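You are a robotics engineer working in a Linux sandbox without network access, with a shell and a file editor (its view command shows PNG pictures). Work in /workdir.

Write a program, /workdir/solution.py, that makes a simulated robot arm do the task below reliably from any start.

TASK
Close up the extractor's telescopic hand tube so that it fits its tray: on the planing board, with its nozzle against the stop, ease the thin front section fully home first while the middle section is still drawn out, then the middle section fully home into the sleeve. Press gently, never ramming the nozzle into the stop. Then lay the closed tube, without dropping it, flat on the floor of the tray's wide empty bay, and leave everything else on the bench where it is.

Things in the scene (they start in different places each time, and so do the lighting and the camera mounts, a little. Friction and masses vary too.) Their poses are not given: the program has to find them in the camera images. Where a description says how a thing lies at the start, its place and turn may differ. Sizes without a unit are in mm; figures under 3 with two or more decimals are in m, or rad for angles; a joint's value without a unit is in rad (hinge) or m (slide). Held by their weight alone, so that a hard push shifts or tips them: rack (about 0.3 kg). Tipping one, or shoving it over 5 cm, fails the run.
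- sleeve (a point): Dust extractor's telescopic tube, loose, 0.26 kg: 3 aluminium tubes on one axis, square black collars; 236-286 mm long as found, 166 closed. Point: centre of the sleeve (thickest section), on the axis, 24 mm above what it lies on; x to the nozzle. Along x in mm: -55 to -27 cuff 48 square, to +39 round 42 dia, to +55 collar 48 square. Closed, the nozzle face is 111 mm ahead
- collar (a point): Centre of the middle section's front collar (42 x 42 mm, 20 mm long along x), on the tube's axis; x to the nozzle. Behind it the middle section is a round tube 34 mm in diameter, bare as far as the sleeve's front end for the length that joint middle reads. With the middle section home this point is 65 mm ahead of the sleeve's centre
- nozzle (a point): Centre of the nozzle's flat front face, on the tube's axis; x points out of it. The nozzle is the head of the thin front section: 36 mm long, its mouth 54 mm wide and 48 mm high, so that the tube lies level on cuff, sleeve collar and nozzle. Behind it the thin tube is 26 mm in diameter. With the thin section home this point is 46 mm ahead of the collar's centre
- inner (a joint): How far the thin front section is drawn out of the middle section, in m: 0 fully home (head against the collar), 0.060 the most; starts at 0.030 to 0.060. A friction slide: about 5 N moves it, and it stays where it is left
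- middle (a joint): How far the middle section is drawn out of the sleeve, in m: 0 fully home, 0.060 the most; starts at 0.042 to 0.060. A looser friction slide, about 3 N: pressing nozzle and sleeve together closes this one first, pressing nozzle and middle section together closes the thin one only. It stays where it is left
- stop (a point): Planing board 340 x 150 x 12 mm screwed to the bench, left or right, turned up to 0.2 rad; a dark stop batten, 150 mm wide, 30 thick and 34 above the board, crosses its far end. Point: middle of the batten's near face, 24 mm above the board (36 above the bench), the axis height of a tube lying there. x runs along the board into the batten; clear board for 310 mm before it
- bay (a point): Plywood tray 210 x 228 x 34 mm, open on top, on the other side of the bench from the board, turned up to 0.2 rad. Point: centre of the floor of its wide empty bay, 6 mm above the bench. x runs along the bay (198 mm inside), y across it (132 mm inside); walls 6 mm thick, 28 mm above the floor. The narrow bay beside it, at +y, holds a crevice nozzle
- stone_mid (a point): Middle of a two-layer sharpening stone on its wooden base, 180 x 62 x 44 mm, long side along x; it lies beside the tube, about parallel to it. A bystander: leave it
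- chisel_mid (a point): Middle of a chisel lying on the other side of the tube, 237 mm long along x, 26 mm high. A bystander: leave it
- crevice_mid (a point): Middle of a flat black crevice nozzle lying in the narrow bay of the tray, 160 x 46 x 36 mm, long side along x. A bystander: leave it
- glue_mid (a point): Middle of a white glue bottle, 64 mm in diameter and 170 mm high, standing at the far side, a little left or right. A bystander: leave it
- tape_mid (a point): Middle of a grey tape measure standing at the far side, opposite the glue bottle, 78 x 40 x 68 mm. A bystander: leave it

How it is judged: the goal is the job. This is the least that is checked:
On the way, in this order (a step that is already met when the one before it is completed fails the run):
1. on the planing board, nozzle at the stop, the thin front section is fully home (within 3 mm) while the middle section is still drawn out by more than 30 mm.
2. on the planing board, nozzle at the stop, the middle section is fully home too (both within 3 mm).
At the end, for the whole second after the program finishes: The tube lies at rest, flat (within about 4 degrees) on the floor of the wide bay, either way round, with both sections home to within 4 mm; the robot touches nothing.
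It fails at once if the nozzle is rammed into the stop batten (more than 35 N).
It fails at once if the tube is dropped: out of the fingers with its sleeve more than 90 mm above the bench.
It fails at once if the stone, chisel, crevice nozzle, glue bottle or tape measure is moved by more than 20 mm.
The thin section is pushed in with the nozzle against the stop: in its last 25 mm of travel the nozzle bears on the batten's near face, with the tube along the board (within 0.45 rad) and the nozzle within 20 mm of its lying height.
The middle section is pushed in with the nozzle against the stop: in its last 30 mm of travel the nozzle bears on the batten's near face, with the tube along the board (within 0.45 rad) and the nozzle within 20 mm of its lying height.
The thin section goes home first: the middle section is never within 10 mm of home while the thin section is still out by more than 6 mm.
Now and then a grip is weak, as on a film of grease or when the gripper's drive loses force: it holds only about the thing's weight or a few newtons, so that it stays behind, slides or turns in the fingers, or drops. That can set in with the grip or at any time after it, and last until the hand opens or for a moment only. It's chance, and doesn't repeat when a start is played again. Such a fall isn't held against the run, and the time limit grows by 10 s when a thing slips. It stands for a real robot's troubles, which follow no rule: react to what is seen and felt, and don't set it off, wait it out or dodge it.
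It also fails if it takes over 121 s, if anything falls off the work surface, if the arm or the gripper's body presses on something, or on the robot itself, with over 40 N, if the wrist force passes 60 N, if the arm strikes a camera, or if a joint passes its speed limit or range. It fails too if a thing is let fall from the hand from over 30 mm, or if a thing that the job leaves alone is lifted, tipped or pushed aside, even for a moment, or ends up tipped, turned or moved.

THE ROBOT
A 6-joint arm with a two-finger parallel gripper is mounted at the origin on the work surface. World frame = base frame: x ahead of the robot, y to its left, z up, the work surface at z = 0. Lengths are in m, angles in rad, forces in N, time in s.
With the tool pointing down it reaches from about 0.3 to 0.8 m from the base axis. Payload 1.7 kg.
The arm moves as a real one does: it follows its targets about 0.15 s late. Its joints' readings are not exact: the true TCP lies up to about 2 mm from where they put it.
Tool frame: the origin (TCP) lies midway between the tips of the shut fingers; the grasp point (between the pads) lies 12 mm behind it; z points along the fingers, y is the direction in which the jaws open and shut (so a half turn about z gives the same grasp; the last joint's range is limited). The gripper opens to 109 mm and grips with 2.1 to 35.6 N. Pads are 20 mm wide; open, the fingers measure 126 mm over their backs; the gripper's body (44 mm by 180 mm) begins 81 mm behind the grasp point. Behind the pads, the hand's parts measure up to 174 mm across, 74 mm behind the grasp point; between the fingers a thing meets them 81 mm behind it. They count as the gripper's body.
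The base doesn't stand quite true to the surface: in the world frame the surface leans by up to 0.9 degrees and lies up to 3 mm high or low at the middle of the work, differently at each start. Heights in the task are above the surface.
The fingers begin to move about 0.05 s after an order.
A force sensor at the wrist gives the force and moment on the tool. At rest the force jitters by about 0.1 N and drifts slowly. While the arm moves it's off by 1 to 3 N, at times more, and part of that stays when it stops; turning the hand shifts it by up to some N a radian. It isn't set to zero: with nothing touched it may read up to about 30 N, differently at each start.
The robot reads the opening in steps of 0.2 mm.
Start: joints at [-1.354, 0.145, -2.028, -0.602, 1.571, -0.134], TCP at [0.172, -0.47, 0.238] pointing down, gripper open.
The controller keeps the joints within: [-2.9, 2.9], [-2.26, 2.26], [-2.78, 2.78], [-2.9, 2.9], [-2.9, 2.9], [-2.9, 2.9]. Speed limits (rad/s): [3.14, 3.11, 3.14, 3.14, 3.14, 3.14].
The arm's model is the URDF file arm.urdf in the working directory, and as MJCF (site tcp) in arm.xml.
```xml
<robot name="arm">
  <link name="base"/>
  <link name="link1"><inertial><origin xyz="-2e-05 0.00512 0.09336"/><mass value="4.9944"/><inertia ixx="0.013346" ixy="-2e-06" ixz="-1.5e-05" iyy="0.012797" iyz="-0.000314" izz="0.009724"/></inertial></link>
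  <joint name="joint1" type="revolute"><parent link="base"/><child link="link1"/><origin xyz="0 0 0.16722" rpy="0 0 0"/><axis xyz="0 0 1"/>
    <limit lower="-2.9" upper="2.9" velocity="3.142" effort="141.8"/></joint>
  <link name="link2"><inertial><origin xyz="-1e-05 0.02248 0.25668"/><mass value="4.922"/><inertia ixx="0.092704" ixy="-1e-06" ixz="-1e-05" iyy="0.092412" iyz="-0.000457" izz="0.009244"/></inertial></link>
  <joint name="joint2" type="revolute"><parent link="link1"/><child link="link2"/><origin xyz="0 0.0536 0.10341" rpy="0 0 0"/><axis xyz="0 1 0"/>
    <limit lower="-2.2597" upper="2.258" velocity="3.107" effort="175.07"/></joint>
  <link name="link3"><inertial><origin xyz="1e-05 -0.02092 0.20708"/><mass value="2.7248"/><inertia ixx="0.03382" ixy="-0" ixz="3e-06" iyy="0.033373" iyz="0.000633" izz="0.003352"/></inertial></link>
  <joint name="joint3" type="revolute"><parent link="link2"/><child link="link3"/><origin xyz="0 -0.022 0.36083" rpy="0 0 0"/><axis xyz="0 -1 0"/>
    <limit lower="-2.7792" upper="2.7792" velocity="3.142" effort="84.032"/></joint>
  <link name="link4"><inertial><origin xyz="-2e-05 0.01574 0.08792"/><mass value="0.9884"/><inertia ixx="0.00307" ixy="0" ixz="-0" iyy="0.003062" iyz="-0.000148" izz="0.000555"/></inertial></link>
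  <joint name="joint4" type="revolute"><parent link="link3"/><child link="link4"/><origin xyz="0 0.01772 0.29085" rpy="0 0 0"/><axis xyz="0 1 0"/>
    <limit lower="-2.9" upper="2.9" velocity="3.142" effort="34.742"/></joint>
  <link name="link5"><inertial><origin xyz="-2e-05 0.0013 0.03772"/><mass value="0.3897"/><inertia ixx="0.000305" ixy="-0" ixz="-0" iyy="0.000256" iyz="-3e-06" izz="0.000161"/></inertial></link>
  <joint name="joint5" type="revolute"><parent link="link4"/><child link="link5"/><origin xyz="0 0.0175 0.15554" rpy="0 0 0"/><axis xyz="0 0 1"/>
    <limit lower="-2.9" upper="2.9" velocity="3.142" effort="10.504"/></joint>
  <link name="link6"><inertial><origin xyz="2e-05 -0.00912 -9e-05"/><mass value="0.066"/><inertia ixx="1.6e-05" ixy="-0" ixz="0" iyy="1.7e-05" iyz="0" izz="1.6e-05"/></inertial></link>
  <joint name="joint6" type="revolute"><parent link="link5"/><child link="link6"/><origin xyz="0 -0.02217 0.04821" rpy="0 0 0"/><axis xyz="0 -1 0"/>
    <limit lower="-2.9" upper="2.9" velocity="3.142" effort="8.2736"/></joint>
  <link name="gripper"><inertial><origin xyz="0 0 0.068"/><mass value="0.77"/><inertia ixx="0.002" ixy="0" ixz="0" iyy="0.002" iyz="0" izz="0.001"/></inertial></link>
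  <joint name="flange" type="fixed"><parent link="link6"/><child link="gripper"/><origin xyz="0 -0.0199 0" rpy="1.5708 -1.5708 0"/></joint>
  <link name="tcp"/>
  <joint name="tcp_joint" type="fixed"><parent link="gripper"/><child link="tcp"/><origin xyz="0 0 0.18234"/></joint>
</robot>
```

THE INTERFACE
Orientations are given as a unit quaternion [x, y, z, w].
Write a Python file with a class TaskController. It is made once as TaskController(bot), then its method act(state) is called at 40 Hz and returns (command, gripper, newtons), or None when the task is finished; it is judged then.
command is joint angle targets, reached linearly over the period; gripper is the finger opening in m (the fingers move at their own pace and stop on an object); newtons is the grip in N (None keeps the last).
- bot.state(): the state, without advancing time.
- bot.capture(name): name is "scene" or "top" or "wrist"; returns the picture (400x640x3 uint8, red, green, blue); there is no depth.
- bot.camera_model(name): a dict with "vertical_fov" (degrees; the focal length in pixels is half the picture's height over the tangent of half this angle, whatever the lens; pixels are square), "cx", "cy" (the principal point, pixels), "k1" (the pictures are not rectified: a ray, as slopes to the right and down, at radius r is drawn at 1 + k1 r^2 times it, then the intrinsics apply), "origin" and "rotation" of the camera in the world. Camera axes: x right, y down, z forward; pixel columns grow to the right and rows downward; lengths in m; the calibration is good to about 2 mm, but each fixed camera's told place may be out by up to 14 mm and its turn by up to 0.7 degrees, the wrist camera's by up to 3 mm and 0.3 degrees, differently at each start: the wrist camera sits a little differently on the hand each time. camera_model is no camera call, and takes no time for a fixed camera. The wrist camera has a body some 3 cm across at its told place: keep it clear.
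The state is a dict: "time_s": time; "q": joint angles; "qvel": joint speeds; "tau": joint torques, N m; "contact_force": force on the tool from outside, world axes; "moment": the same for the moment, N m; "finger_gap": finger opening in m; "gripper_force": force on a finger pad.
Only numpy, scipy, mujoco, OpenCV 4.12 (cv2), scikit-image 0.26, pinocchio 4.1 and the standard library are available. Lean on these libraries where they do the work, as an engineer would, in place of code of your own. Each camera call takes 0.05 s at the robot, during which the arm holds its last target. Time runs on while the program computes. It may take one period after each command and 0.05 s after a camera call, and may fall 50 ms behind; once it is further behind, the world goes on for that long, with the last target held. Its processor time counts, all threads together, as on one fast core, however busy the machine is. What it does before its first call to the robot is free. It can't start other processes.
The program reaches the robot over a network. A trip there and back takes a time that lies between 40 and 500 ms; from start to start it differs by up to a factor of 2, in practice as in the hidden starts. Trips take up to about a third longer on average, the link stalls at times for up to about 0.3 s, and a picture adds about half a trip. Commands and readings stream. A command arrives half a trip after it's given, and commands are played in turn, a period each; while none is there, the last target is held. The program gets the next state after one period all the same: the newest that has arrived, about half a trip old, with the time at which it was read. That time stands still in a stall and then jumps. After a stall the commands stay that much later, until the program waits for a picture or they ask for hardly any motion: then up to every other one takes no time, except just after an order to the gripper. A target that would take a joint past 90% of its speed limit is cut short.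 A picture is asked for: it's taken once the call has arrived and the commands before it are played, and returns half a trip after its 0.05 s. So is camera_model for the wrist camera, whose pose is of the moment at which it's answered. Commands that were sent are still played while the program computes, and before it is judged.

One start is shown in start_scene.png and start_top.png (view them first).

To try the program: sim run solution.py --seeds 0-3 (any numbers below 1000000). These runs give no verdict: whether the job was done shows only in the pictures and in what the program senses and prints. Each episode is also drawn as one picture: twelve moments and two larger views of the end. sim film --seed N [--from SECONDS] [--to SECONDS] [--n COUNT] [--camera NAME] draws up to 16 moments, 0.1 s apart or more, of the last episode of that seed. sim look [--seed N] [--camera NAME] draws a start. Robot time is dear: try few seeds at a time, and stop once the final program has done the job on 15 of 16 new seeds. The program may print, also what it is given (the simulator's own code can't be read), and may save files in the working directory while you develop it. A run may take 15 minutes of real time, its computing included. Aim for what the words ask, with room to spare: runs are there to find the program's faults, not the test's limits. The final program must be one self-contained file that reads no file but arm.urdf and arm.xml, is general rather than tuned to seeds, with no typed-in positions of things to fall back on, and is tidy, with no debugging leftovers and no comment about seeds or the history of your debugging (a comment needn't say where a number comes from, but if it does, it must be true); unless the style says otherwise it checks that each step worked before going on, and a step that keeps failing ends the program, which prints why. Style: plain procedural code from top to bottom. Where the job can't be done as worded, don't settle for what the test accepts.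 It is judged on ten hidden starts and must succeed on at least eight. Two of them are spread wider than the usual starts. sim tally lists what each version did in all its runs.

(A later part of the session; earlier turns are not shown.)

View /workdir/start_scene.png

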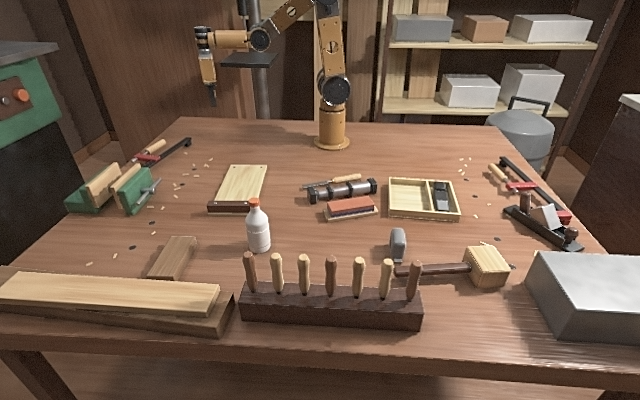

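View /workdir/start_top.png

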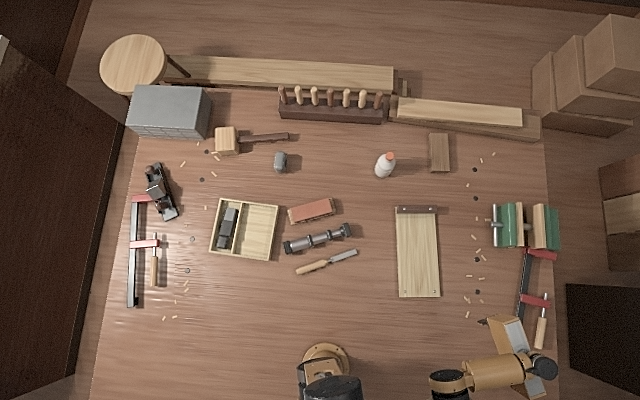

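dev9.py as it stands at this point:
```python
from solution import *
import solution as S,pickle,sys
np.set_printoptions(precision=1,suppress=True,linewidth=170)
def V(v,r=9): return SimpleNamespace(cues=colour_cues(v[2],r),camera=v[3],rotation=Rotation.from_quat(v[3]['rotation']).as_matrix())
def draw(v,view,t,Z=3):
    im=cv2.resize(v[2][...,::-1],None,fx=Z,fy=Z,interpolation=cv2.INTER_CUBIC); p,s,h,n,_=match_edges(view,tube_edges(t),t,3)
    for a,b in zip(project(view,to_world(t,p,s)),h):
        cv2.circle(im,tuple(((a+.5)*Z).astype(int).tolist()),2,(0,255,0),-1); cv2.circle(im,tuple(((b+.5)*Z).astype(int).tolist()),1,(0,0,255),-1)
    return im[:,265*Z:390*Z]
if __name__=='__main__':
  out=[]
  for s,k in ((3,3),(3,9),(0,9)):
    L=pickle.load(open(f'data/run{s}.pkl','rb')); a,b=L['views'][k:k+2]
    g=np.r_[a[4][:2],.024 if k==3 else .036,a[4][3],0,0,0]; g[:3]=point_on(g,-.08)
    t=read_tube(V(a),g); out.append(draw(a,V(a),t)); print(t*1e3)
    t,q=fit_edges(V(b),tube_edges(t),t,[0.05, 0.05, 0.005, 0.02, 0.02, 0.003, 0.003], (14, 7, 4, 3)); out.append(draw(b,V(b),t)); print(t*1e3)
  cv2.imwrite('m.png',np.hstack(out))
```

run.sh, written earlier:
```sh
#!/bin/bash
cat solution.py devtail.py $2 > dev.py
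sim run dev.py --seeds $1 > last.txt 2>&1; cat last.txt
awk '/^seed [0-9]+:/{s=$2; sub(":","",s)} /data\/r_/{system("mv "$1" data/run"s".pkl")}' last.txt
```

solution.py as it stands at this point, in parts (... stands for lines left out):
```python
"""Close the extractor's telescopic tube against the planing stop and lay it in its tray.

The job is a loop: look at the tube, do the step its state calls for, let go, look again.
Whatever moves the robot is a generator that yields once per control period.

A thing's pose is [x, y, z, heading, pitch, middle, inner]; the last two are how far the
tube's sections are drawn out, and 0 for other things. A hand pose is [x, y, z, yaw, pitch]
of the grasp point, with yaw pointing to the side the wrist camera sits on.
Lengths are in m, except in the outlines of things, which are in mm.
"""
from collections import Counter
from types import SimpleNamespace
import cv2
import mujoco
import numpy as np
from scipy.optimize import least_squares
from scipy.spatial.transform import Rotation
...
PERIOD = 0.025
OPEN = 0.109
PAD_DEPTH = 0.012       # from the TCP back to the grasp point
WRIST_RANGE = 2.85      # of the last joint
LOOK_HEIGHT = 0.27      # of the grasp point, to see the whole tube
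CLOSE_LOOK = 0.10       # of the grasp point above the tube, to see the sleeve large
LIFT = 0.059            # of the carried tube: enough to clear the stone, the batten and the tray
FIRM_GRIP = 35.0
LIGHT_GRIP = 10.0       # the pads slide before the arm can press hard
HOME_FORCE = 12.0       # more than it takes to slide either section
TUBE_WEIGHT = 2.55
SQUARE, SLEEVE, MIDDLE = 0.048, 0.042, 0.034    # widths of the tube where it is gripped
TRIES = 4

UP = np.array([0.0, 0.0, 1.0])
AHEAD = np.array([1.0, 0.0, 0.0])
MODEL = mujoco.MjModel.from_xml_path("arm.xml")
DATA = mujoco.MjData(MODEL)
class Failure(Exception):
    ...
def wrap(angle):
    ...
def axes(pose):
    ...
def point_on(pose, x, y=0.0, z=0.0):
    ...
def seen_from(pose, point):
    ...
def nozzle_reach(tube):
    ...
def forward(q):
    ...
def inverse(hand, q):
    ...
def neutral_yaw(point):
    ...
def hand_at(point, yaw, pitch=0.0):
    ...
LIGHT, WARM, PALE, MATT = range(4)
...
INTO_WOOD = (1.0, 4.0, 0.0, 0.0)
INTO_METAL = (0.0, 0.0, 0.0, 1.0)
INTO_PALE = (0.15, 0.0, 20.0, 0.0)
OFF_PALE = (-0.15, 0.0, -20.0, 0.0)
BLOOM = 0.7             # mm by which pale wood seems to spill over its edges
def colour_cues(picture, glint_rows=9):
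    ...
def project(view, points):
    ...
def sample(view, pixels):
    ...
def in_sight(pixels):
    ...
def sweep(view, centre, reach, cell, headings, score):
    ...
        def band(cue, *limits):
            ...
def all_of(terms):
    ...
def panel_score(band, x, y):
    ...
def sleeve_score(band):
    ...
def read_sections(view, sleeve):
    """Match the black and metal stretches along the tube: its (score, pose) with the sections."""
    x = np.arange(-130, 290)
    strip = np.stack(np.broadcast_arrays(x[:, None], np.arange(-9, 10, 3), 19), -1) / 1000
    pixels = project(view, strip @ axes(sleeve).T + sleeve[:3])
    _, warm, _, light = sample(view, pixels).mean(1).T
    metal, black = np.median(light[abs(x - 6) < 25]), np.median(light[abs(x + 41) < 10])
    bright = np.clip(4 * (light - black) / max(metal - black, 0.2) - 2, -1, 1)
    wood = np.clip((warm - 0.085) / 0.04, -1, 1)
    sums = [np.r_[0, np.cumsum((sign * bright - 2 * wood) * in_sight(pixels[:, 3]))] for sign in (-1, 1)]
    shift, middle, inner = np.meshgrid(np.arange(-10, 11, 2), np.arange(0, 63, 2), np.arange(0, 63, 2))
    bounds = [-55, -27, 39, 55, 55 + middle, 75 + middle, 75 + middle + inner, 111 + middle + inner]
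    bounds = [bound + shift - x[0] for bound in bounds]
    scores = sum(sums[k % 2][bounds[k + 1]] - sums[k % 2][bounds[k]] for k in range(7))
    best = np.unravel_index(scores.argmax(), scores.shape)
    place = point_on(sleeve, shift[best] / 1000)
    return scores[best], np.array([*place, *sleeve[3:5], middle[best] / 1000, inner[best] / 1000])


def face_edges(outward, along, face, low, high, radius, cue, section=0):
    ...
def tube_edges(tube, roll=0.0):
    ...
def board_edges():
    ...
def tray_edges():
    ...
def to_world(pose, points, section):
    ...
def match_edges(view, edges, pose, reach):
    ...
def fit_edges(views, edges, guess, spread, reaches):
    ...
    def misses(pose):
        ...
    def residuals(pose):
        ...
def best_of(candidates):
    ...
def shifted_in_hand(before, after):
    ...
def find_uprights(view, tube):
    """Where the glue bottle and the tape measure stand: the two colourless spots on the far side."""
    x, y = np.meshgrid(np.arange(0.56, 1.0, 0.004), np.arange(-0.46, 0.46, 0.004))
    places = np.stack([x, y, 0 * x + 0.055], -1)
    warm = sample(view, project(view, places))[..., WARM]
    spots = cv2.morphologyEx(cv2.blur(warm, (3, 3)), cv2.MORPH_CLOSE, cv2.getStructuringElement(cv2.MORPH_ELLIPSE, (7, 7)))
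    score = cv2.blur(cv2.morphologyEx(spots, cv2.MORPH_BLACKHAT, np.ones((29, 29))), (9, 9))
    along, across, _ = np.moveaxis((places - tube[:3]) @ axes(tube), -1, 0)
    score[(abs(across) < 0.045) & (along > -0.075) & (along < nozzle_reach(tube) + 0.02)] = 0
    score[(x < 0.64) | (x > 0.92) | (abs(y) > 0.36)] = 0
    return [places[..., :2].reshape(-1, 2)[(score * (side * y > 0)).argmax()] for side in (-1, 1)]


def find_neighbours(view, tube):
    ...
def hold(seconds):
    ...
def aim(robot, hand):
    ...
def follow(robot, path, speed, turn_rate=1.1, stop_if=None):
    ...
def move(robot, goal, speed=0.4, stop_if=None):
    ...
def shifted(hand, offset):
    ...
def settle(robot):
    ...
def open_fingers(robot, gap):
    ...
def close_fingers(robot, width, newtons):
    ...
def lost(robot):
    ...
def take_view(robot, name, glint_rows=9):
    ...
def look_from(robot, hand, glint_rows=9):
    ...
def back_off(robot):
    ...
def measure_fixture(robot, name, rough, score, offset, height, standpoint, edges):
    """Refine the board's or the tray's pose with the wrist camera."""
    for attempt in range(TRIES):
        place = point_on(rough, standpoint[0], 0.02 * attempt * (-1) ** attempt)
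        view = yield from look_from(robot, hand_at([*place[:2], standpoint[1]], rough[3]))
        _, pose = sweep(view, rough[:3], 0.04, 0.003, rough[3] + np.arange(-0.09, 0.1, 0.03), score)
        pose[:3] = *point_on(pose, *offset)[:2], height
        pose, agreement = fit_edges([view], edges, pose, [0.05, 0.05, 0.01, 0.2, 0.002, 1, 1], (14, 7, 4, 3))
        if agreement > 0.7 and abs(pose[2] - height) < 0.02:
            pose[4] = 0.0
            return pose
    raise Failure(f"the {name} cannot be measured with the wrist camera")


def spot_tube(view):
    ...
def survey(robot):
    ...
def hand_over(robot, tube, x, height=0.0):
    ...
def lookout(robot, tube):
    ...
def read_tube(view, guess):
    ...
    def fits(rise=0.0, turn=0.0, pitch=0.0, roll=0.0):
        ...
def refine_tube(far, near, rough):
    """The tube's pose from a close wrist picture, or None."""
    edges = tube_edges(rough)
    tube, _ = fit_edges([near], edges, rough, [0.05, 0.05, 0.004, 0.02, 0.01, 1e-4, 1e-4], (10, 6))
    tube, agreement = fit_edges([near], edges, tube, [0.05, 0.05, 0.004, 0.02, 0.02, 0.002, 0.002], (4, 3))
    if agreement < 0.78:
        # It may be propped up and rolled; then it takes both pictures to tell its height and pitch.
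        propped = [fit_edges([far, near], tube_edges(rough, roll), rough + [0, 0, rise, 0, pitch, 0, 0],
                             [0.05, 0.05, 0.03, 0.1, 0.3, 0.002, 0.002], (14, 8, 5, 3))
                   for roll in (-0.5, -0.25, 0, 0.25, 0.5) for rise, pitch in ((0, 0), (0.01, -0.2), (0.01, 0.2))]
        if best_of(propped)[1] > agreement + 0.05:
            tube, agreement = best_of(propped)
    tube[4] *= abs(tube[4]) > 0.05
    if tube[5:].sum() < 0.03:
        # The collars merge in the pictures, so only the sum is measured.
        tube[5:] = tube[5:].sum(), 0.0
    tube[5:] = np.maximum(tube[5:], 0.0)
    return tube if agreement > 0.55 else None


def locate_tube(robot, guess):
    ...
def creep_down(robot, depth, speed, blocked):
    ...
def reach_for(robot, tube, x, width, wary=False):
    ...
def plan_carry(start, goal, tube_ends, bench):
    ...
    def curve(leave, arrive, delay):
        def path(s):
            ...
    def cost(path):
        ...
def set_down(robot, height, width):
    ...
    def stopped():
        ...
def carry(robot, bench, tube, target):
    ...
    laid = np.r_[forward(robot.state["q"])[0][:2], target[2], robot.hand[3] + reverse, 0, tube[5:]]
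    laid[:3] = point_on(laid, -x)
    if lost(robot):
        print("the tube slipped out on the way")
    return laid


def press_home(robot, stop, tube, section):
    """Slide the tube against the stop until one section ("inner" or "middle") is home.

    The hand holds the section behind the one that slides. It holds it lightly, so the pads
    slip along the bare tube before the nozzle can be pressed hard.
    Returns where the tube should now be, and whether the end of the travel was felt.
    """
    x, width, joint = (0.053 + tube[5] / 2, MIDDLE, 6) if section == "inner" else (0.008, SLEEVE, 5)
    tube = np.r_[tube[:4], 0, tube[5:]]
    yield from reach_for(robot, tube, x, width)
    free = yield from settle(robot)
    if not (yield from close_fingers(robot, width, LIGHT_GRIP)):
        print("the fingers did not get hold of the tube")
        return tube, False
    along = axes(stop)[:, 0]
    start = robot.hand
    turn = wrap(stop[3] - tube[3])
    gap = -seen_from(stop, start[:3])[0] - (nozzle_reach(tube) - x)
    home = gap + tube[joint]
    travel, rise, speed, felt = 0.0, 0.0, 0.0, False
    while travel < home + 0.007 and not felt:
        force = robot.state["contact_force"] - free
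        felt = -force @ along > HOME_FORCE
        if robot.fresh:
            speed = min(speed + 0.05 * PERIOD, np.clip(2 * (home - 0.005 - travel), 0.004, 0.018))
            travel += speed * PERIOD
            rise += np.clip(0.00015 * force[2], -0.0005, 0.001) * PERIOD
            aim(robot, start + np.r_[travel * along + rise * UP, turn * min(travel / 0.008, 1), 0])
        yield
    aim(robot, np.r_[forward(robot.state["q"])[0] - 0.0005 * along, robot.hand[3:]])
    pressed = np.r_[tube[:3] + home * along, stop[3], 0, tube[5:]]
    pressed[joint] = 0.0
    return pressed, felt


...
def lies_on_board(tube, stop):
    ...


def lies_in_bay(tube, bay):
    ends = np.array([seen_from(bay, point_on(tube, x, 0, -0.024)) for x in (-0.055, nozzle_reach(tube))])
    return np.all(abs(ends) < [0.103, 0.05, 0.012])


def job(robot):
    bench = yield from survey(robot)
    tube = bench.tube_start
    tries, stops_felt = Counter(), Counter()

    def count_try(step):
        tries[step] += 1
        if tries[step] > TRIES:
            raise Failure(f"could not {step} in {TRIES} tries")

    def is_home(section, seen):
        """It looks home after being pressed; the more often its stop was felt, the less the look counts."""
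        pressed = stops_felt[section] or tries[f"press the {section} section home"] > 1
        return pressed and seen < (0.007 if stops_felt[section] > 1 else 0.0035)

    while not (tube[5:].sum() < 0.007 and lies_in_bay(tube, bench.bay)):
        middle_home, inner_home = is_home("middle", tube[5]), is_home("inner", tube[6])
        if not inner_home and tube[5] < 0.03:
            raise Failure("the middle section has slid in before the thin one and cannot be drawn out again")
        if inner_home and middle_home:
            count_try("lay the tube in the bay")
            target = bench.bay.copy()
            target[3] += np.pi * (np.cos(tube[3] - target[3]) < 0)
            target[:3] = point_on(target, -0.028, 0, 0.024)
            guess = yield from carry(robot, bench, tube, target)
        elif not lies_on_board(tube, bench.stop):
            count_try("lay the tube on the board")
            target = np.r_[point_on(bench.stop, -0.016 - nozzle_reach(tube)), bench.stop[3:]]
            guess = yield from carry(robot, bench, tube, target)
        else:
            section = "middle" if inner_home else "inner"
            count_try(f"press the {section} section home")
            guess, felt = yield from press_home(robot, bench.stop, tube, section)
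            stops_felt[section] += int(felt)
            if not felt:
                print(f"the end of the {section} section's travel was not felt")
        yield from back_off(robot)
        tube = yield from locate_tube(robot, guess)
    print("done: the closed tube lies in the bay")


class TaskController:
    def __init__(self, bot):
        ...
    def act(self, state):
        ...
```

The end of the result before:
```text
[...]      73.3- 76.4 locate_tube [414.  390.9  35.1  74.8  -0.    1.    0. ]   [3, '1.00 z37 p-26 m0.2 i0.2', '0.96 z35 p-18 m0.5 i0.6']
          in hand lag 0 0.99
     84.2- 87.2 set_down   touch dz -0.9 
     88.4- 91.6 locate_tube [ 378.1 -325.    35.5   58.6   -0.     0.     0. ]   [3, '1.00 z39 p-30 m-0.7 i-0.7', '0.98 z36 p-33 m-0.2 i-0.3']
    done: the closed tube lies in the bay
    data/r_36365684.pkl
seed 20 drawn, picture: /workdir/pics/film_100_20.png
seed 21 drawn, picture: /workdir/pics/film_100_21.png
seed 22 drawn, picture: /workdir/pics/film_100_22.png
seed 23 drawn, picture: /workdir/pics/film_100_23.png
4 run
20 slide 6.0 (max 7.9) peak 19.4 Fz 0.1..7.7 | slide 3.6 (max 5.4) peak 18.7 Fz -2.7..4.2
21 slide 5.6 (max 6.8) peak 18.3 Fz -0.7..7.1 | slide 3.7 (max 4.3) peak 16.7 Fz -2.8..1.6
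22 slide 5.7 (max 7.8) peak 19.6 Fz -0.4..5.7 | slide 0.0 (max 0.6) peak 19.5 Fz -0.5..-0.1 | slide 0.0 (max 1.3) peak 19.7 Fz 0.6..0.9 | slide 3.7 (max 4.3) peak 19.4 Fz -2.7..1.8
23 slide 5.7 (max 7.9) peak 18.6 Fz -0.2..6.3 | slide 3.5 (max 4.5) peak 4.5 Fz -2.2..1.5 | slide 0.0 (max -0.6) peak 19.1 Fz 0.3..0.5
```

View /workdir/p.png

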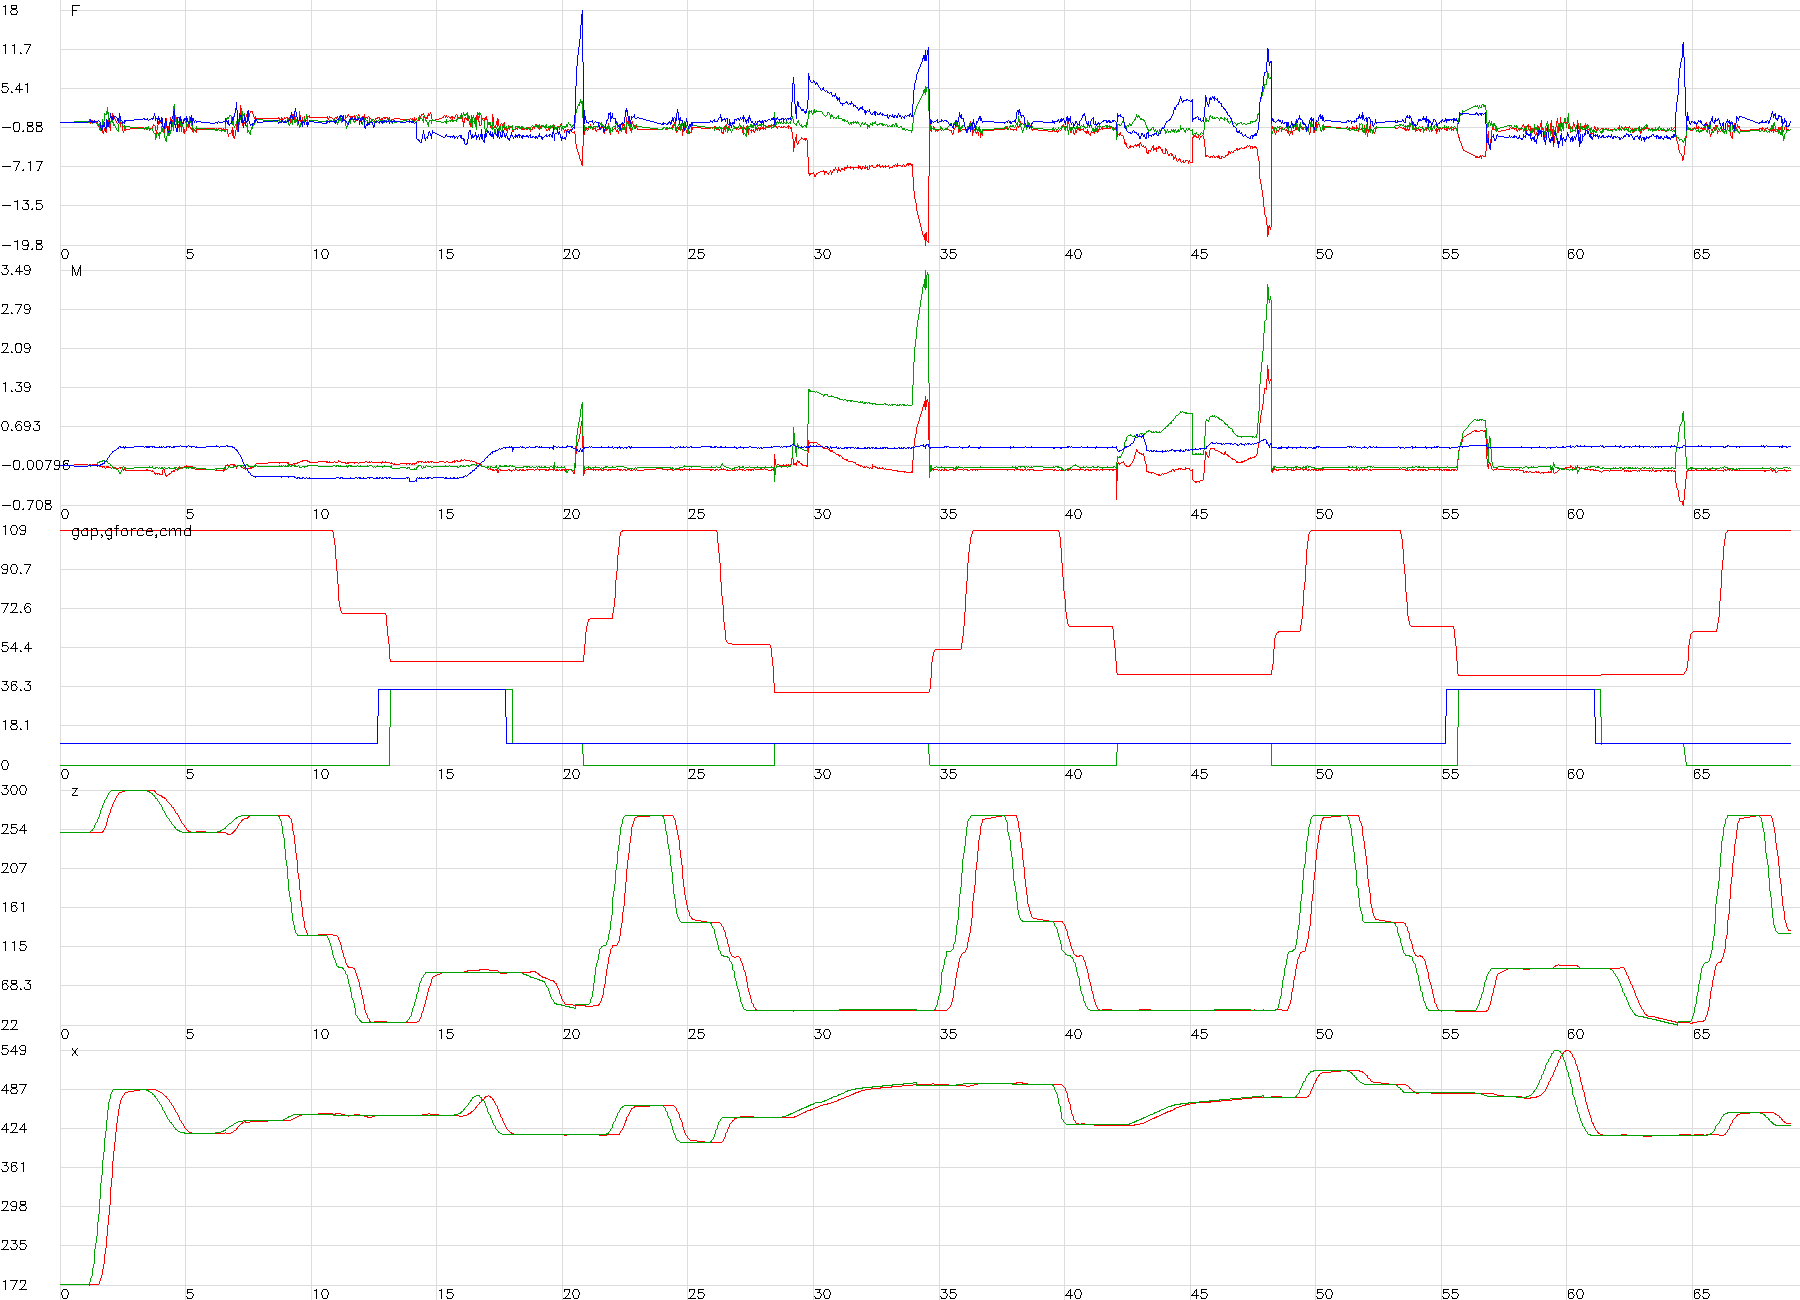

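```bash
cd /workdir; cat > dev11.py <<'E'
from dev9 import *
out=[]
def pair(s,t0,z,flip=False):
    L=pickle.load(open(f'data/run{s}.pkl','rb')); vs=[v for v in L['views'] if v[1]>t0 and v[0]=='wrist']; a,b=vs[:2]
    g=np.r_[a[4][:2],z,a[4][3],0,0,0]; g[:3]=point_on(g,-.08)
    t=read_tube(V(a),g); out.append(draw(a,V(a),t)[:700]); print(t*1e3)
    t=refine_tube(V(a),V(b,15),t); out.append(draw(b,V(b,15),t)[:700]); print(t*1e3)
pair(22,38.3,.033); pair(22,48.2,.033); pair(12,40.6,.033)
cv2.imwrite('p.png',np.hstack(out))
E
python3 dev11.py
```

View /workdir/p.png

```text
[ 397.6  377.3   35.9 -154.5   -2.2   57.5    0. ]
[ 395.   377.1   32.9 -155.     0.    57.6    0. ]
[ 397.6  377.8   35.6 -156.6   -1.6   57.3    0.2]
[ 395.   377.6   32.4 -156.7    0.    57.4    0. ]
[420.4 386.8  36.1 171.8  -1.2  45.9   0.7]
[418.5 386.6  34.  170.3   0.   45.7   0.7]
```

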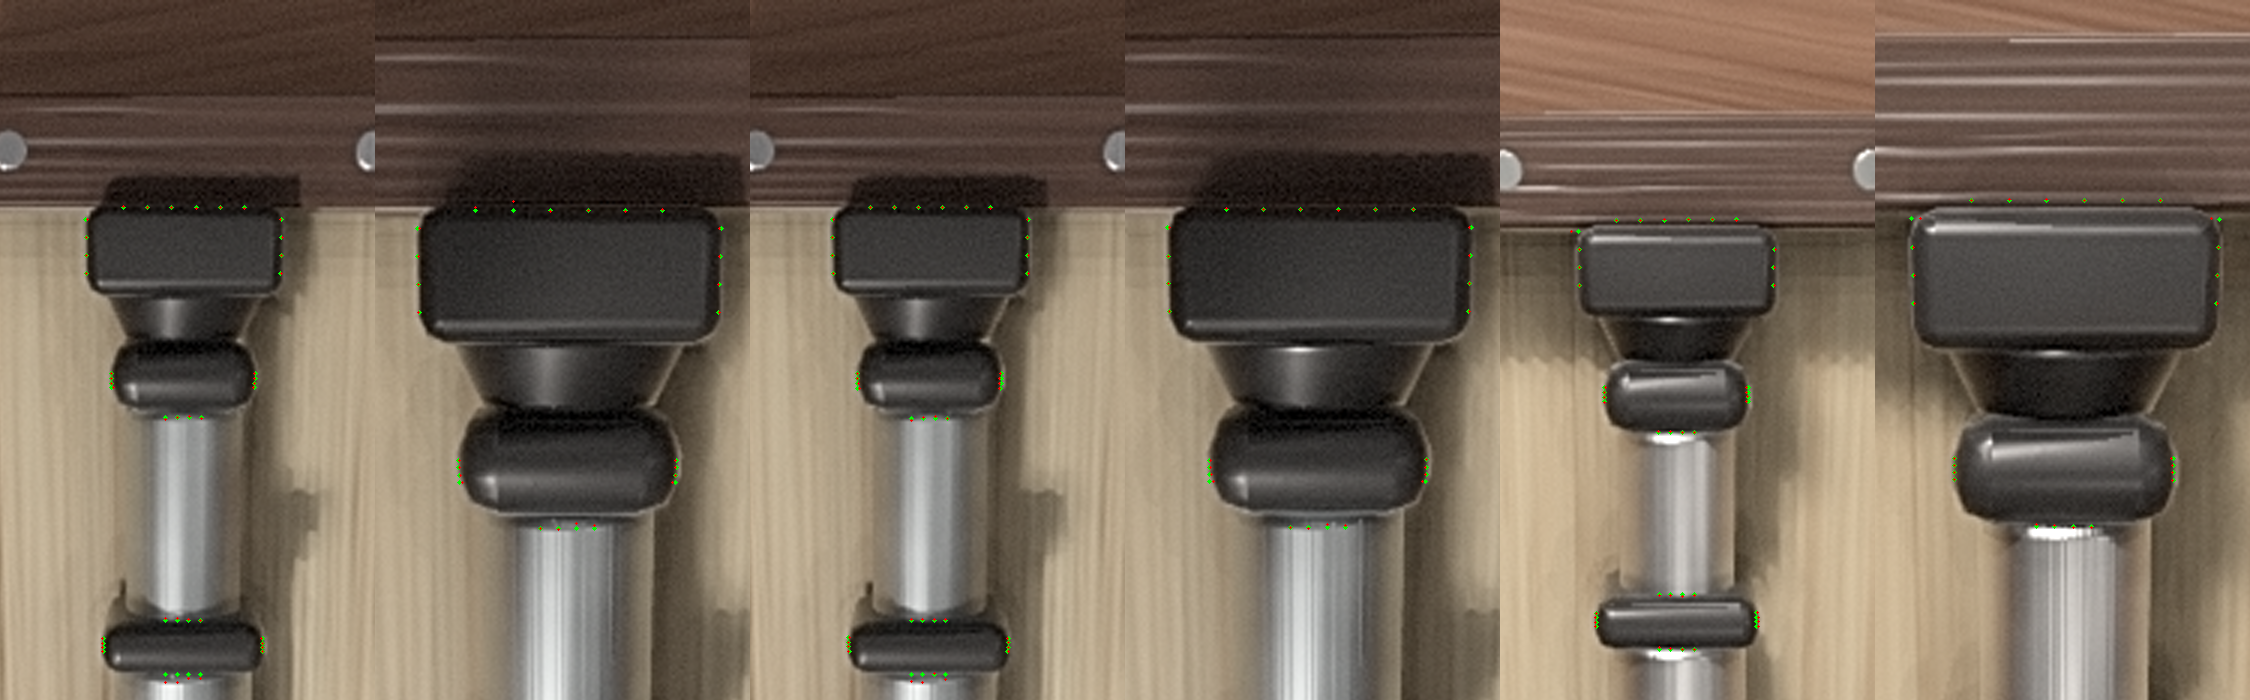

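```bash
cd /workdir; python3 - <<'E'
s=open('solution.py').read()
def rep(a,b):
    global s
    assert a in s,a
    s=s.replace(a,b)
def between(a,b,new):
    global s
    i=s.index(a); j=s.index(b,i); s=s[:i]+new+s[j:]
rep("abs(tube[4]) > 0.05","abs(tube[4]) > 0.08")
between("def press_home(","    tube = np.r_[tube[:4], 0",'''def press_home(robot, stop, tube, section):
    """Slide the tube against the stop until one section ("thin" or "middle") is home.

    The hand holds the section behind the one that slides. It holds it lightly, so the pads
    slip along the bare tube before the nozzle can be pressed hard.
    Returns where the tube should now be, and how firm the sign is that the section is home:
    2 for a hard stop where it was expected, 1 for one met earlier, 0 for none.
    """
    x, width = (0.053 + tube[5] / 2, MIDDLE) if section == "thin" else (0.008, SLEEVE)
''')
rep("        return tube, False\n","        return tube, 0\n")
rep("home = gap + tube[joint]","home = gap + tube[SLIDES[section]]")
rep('''    pressed[joint] = 0.0
    return pressed, felt
''','''    pressed[SLIDES[section]] = 0.0
    if not felt:
        print(f"the end of the {section} section's travel was not felt")
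        return pressed, 0
    return pressed, 2 if travel > home - 0.001 else 1
''')
rep("SQUARE, SLEEVE, MIDDLE =",'SLIDES = {"middle": 5, "thin": 6}               # where a pose keeps each section\'s travel\nSQUARE, SLEEVE, MIDDLE =')
rep("middle, inner]; the last","middle, thin]; the last")
between("def job(","        if inner_home and",'''def job(robot):
    bench = yield from survey(robot)
    tube = bench.tube_start
    tries, felt = Counter(), Counter()

    def count_try(step):
        tries[step] += 1
        if tries[step] > TRIES:
            raise Failure(f"could not {step} in {TRIES} tries")

    def is_home(section):
        """Pressed, and looking home. Shadows can lengthen the nozzle, so a firm feel counts for more."""
        pressed = felt[section] or tries[f"press the {section} section home"] > 1
        return pressed and tube[SLIDES[section]] < (0.012 if felt[section] >= 2 else 0.0035)

    while True:
        home = [section for section in SLIDES if is_home(section)]
        for section in home:
            tube[SLIDES[section]] = 0.0
        if len(home) == 2 and lies_in_bay(tube, bench.bay):
            print("done: the closed tube lies in the bay")
            return
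        if "thin" not in home and tube[5] < 0.03:
            raise Failure("the middle section has slid in before the thin one and cannot be drawn out again")

''')
rep("if inner_home and middle_home:","if len(home) == 2:")
between('''            section = "middle" if inner_home''',"class TaskController",'''            section = "middle" if "thin" in home else "thin"
            count_try(f"press the {section} section home")
            guess, firmness = yield from press_home(robot, bench.stop, tube, section)
            felt[section] += firmness
        yield from back_off(robot)
        tube = yield from locate_tube(robot, guess)


''')
s=s.replace("shift, middle, inner = np","shift, middle, thin = np").replace("75 + middle + inner, 111 + middle + inner","75 + middle + thin, 111 + middle + thin").replace("inner[best]","thin[best]")
open('solution.py','w').write(s)
E
grep -n "inner" solution.py; awk 'length>120{print FILENAME": "FNR}' solution.py; python3 -m pyflakes solution.py 2>&1|head -3; sed -n '1,/^# -* motion/p' solution.py | sed -n '1,150p'; ./run.sh 22 | cut -c1-130
```

```text
solution.py: 352
"""Close the extractor's telescopic tube against the planing stop and lay it in its tray.

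The job is a loop: look at the tube, do the step its state calls for, let go, look again.
Whatever moves the robot is a generator that yields once per control period.

A thing's pose is [x, y, z, heading, pitch, middle, thin]; the last two are how far the
tube's sections are drawn out, and 0 for other things. A hand pose is [x, y, z, yaw, pitch]
of the grasp point, with yaw pointing to the side the wrist camera sits on.
Lengths are in m, except in the outlines of things, which are in mm.
"""
from collections import Counter
from types import SimpleNamespace

import cv2
import mujoco
import numpy as np
from scipy.optimize import least_squares
from scipy.spatial.transform import Rotation

cv2.setNumThreads(1)

PERIOD = 0.025
OPEN = 0.109
PAD_DEPTH = 0.012       # from the TCP back to the grasp point
WRIST_RANGE = 2.85      # of the last joint
LOOK_HEIGHT = 0.27      # of the grasp point, to see the whole tube
CLOSE_LOOK = 0.10       # of the grasp point above the tube, to see the sleeve large
LIFT = 0.059            # of the carried tube: enough to clear the stone, the batten and the tray
FIRM_GRIP = 35.0
LIGHT_GRIP = 10.0       # the pads slide before the arm can press hard
HOME_FORCE = 12.0       # more than it takes to slide either section
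TUBE_WEIGHT = 2.55
SLIDES = {"middle": 5, "thin": 6}               # where a pose keeps each section's travel
SQUARE, SLEEVE, MIDDLE = 0.048, 0.042, 0.034    # widths of the tube where it is gripped
TRIES = 4

UP = np.array([0.0, 0.0, 1.0])
AHEAD = np.array([1.0, 0.0, 0.0])
MODEL = mujoco.MjModel.from_xml_path("arm.xml")
DATA = mujoco.MjData(MODEL)


class Failure(Exception):
    """The job cannot go on."""


# ---------------------------------------------------------------- geometry

def wrap(angle):
    return (angle + np.pi) % (2 * np.pi) - np.pi


def axes(pose):
    """The rotation matrix of a pose's heading and pitch."""
    c, s, cp, sp = np.cos(pose[3]), np.sin(pose[3]), np.cos(pose[4]), np.sin(pose[4])
    return np.array([[c * cp, -s, c * sp], [s * cp, c, s * sp], [-sp, 0, cp]])


def point_on(pose, x, y=0.0, z=0.0):
    return pose[:3] + axes(pose) @ [x, y, z]


def seen_from(pose, point):
    return axes(pose).T @ (point - pose[:3])


def nozzle_reach(tube):
    """From the sleeve's centre to the nozzle's face."""
    return 0.111 + tube[5] + tube[6]


def forward(q):
    """The grasp point and the tool's rotation matrix."""
    DATA.qpos[:] = q
    mujoco.mj_kinematics(MODEL, DATA)
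    rotation = DATA.site_xmat[0].reshape(3, 3).copy()
    return DATA.site_xpos[0] - PAD_DEPTH * rotation[:, 2], rotation


def inverse(hand, q):
    """The joint angles near q that give a hand pose."""
    goal = axes(hand) * [1, -1, -1]
    jacobian = np.zeros((6, 6))
    for _ in range(60):
        point, rotation = forward(q)
        error = np.concatenate([hand[:3] - point, cv2.Rodrigues(goal @ rotation.T)[0].ravel()])
        if abs(error).max() < 2e-5:
            if np.all(abs(q) < MODEL.jnt_range[:, 1]):
                return q
            break
        mujoco.mj_comPos(MODEL, DATA)
        mujoco.mj_jac(MODEL, DATA, jacobian[:3], jacobian[3:], point, MODEL.site_bodyid[0])
        step = jacobian.T @ np.linalg.solve(jacobian @ jacobian.T + 1e-5 * np.eye(6), error)
        q = q + step / max(1, abs(step).max() / 0.3)
    raise Failure(f"the arm cannot reach {np.round(hand, 3)}")


def neutral_yaw(point):
    """The hand's yaw over a point when the last joint is at zero."""
    return np.arctan2(point[1], point[0]) - 0.067 / np.hypot(point[0], point[1])


def hand_at(point, yaw, pitch=0.0):
    """A hand pose, its yaw wound so that the last joint turns least."""
    neutral = neutral_yaw(point)
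    return np.array([*point, neutral + wrap(yaw - neutral), pitch])


# ---------------------------------------------------------------- vision

# Colour cues: log brightness; warmth (low on black and metal); paleness (high on the board
# and the tray); log brightness without the glints that cross the collars.
LIGHT, WARM, PALE, MATT = range(4)

# How the cues change on the way out across each kind of edge.
INTO_WOOD = (1.0, 4.0, 0.0, 0.0)
INTO_METAL = (0.0, 0.0, 0.0, 1.0)
INTO_PALE = (0.15, 0.0, 20.0, 0.0)
OFF_PALE = (-0.15, 0.0, -20.0, 0.0)
BLOOM = 0.7             # mm by which pale wood seems to spill over its edges


def colour_cues(picture, glint_rows=9):
    r, g, b = cv2.split(cv2.GaussianBlur(picture.astype(np.float32), (0, 0), 0.7))
    total = r + g + b + 15
    light = np.log(total)
    matt = cv2.morphologyEx(light, cv2.MORPH_OPEN, np.ones((glint_rows, 1)))
    return cv2.merge([light, (r - b) / total, (2 * g - r - b) / total, matt])


def project(view, points):
    cam = view.camera
    local = (points - cam["origin"]) @ view.rotation
    slope = local[..., :2] / np.maximum(local[..., 2:], 0.01)
    slope = slope * (1 + cam["k1"] * (slope ** 2).sum(-1, keepdims=True))
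    return slope * 200 / np.tan(np.radians(cam["vertical_fov"]) / 2) + [cam["cx"], cam["cy"]]


def sample(view, pixels):
    pixels = pixels.astype(np.float32)
    return cv2.remap(view.cues, pixels[..., 0], pixels[..., 1], cv2.INTER_LINEAR,
                     borderMode=cv2.BORDER_REPLICATE)


def in_sight(pixels):
    """Which pixels of a wrist picture the open hand leaves free."""
    col, row = pixels[..., 0], pixels[..., 1]
    return (abs(col - 320) < 314) & (row > 5) & (row < 372) & ((row < 236) | (abs(col - 328) < 120))


seed 22: ran (87.39 s, 2.08 s of it while the program computed)
  peaks (forces smoothed over 0.04 s; joint_speed as a share of its limit): {'wrist_N': 22.3, 'joint_speed': 0.6}
  printed:
      0.0-  2.7 measure_fixture [ 427.8 -347.2    5.1 -118.8    0.     0.     0. ]   [1, '1.00 z5 p0 m0.0 i0.0', '1.00 z5 p0 m0.0 
      2.7-  5.6 measure_fixture [ 565.2  350.    36.4 -154.     0.     0.     0. ]   [1, '1.00 z36 p0 m0.0 i0.0', '1.00 z36 p0 m0.
      5.6- 10.7 locate_tube [ 585.6   13.9   21.2 1082.1   -0.    58.1   42.7]   [4, '1.00 z23 p-6 m58.3 i42.7', '1.00 z21 p-10 m5
          in hand lag 0 1.0
     18.8- 22.9 set_down   touch dz -2.5 
     24.2- 27.7 locate_tube [ 341.   386.4   33.1 -155.    -0.    57.5   42.2]   [4, '0.97 z37 p-14 m58.0 i42.2', '0.98 z33 p-13 m
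     27.7- 37.0 press_home [ 398.9  377.5   33.1 -154.     0.    57.5    0. ] 2  
     38.2- 41.8 locate_tube [ 395.2  377.2   32.8 -155.5    0.    57.4    0.3]   [4, '0.97 z36 p-3 m57.0 i0.4', '0.93 z33 p4 m57.4
     41.8- 51.9 press_home [ 455.7  367.9   32.8 -154.     0.     0.     0. ] 2  
     53.1- 56.7 locate_tube [ 453.2  368.4   31.  -152.6   -0.     0.     0. ]   [5, '1.00 z33 p-27 m-1.2 i-1.0', '0.98 z31 p-24 m
          in hand lag -28 0.25
    the tube slipped on lifting
     62.1- 62.8 set_down   touch dz 57.9 
     64.0- 67.7 locate_tube [ 452.8  369.4   30.3 -149.6   -0.     0.     0. ]   [5, '1.00 z32 p-25 m-0.8 i-0.7', '1.00 z30 p-27 m
          in hand lag 0 1.0
     76.6- 80.1 set_down   touch dz -0.9 
     81.4- 85.0 locate_tube [ 402.4 -346.    28.5 -115.1   -0.     0.     0. ]   [3, '1.00 z31 p-35 m-0.6 i-0.5', '1.00 z28 p-31 m
    done: the closed tube lies in the bay
    data/r_35496389.pkl
seed 22 drawn, picture: /workdir/pics/film_101_22.png
1 run
```

```bash
cd /workdir; python3 - <<'E'
s=open('solution.py').read()
a='''    spots = cv2.morphologyEx(cv2.blur(warm, (3, 3)), cv2.MORPH_CLOSE, cv2.getStructuringElement(cv2.MORPH_ELLIPSE, (7, 7)))
'''
assert a in s
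s=s.replace(a,'''    wider_than_a_blade = cv2.getStructuringElement(cv2.MORPH_ELLIPSE, (7, 7))
    spots = cv2.morphologyEx(cv2.blur(warm, (3, 3)), cv2.MORPH_CLOSE, wider_than_a_blade)
''')
s=s.replace('''def hand_at(point, yaw, pitch=0.0):''','''def hand_at(point, yaw):''').replace("neutral + wrap(yaw - neutral), pitch])","neutral + wrap(yaw - neutral), 0.0])")
s=s.replace('''    _, tube''','''    _, tube''')
s=s.replace('''    """Refine the board's or the tray's pose with the wrist camera."""''','''    """Refine the board's or the tray's pose with the wrist camera.

    offset and height lead from the pale panel's centre to the point that is wanted;
    standpoint is how far ahead of that centre, and how high, the hand goes to look.
    """''')
open('solution.py','w').write(s)
E
sim run solution.py --seeds 200-207
```

```text
seed 200: ran (69.34 s, 1.8 s of it while the program computed)
  peaks (forces smoothed over 0.04 s; joint_speed as a share of its limit): {'wrist_N': 20.68, 'joint_speed': 0.65}
  printed:
    done: the closed tube lies in the bay
seed 201: ran (73.48 s, 1.78 s of it while the program computed)
  peaks (forces smoothed over 0.04 s; joint_speed as a share of its limit): {'wrist_N': 20.22, 'joint_speed': 0.56}
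  printed:
    done: the closed tube lies in the bay
seed 202: ran (73.22 s, 1.88 s of it while the program computed)
  peaks (forces smoothed over 0.04 s; joint_speed as a share of its limit): {'wrist_N': 19.55, 'joint_speed': 0.61}
  printed:
    done: the closed tube lies in the bay
seed 203: ran (80.42 s, 1.77 s of it while the program computed)
  peaks (forces smoothed over 0.04 s; joint_speed as a share of its limit): {'wrist_N': 19.01, 'joint_speed': 0.65}
  printed:
    done: the closed tube lies in the bay
seed 204: ran (66.54 s, 1.52 s of it while the program computed)
  peaks (forces smoothed over 0.04 s; joint_speed as a share of its limit): {'wrist_N': 21.06, 'joint_speed': 0.54}
  printed:
    done: the closed tube lies in the bay
seed 205: ran (72.48 s, 1.3 s of it while the program computed)
  peaks (forces smoothed over 0.04 s; joint_speed as a share of its limit): {'wrist_N': 19.63, 'joint_speed': 0.51}
  printed:
    done: the closed tube lies in the bay
seed 206: ran (73.58 s, 1.48 s of it while the program computed)
  peaks (forces smoothed over 0.04 s; joint_speed as a share of its limit): {'wrist_N': 21.37, 'joint_speed': 0.46}
  printed:
    done: the closed tube lies in the bay
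seed 207: ran (71.15 s, 1.97 s of it while the program computed)
  peaks (forces smoothed over 0.04 s; joint_speed as a share of its limit): {'wrist_N': 19.35, 'joint_speed': 0.63}
  printed:
    done: the closed tube lies in the bay
seed 200 drawn, picture: /workdir/pics/film_109_200.png
seed 201 drawn, picture: /workdir/pics/film_109_201.png
seed 202 drawn, picture: /workdir/pics/film_109_202.png
seed 203 drawn, picture: /workdir/pics/film_109_203.png
seed 204 drawn, picture: /workdir/pics/film_109_204.png
seed 205 drawn, picture: /workdir/pics/film_109_205.png
seed 206 drawn, picture: /workdir/pics/film_109_206.png
seed 207 drawn, picture: /workdir/pics/film_109_207.png
8 run
```

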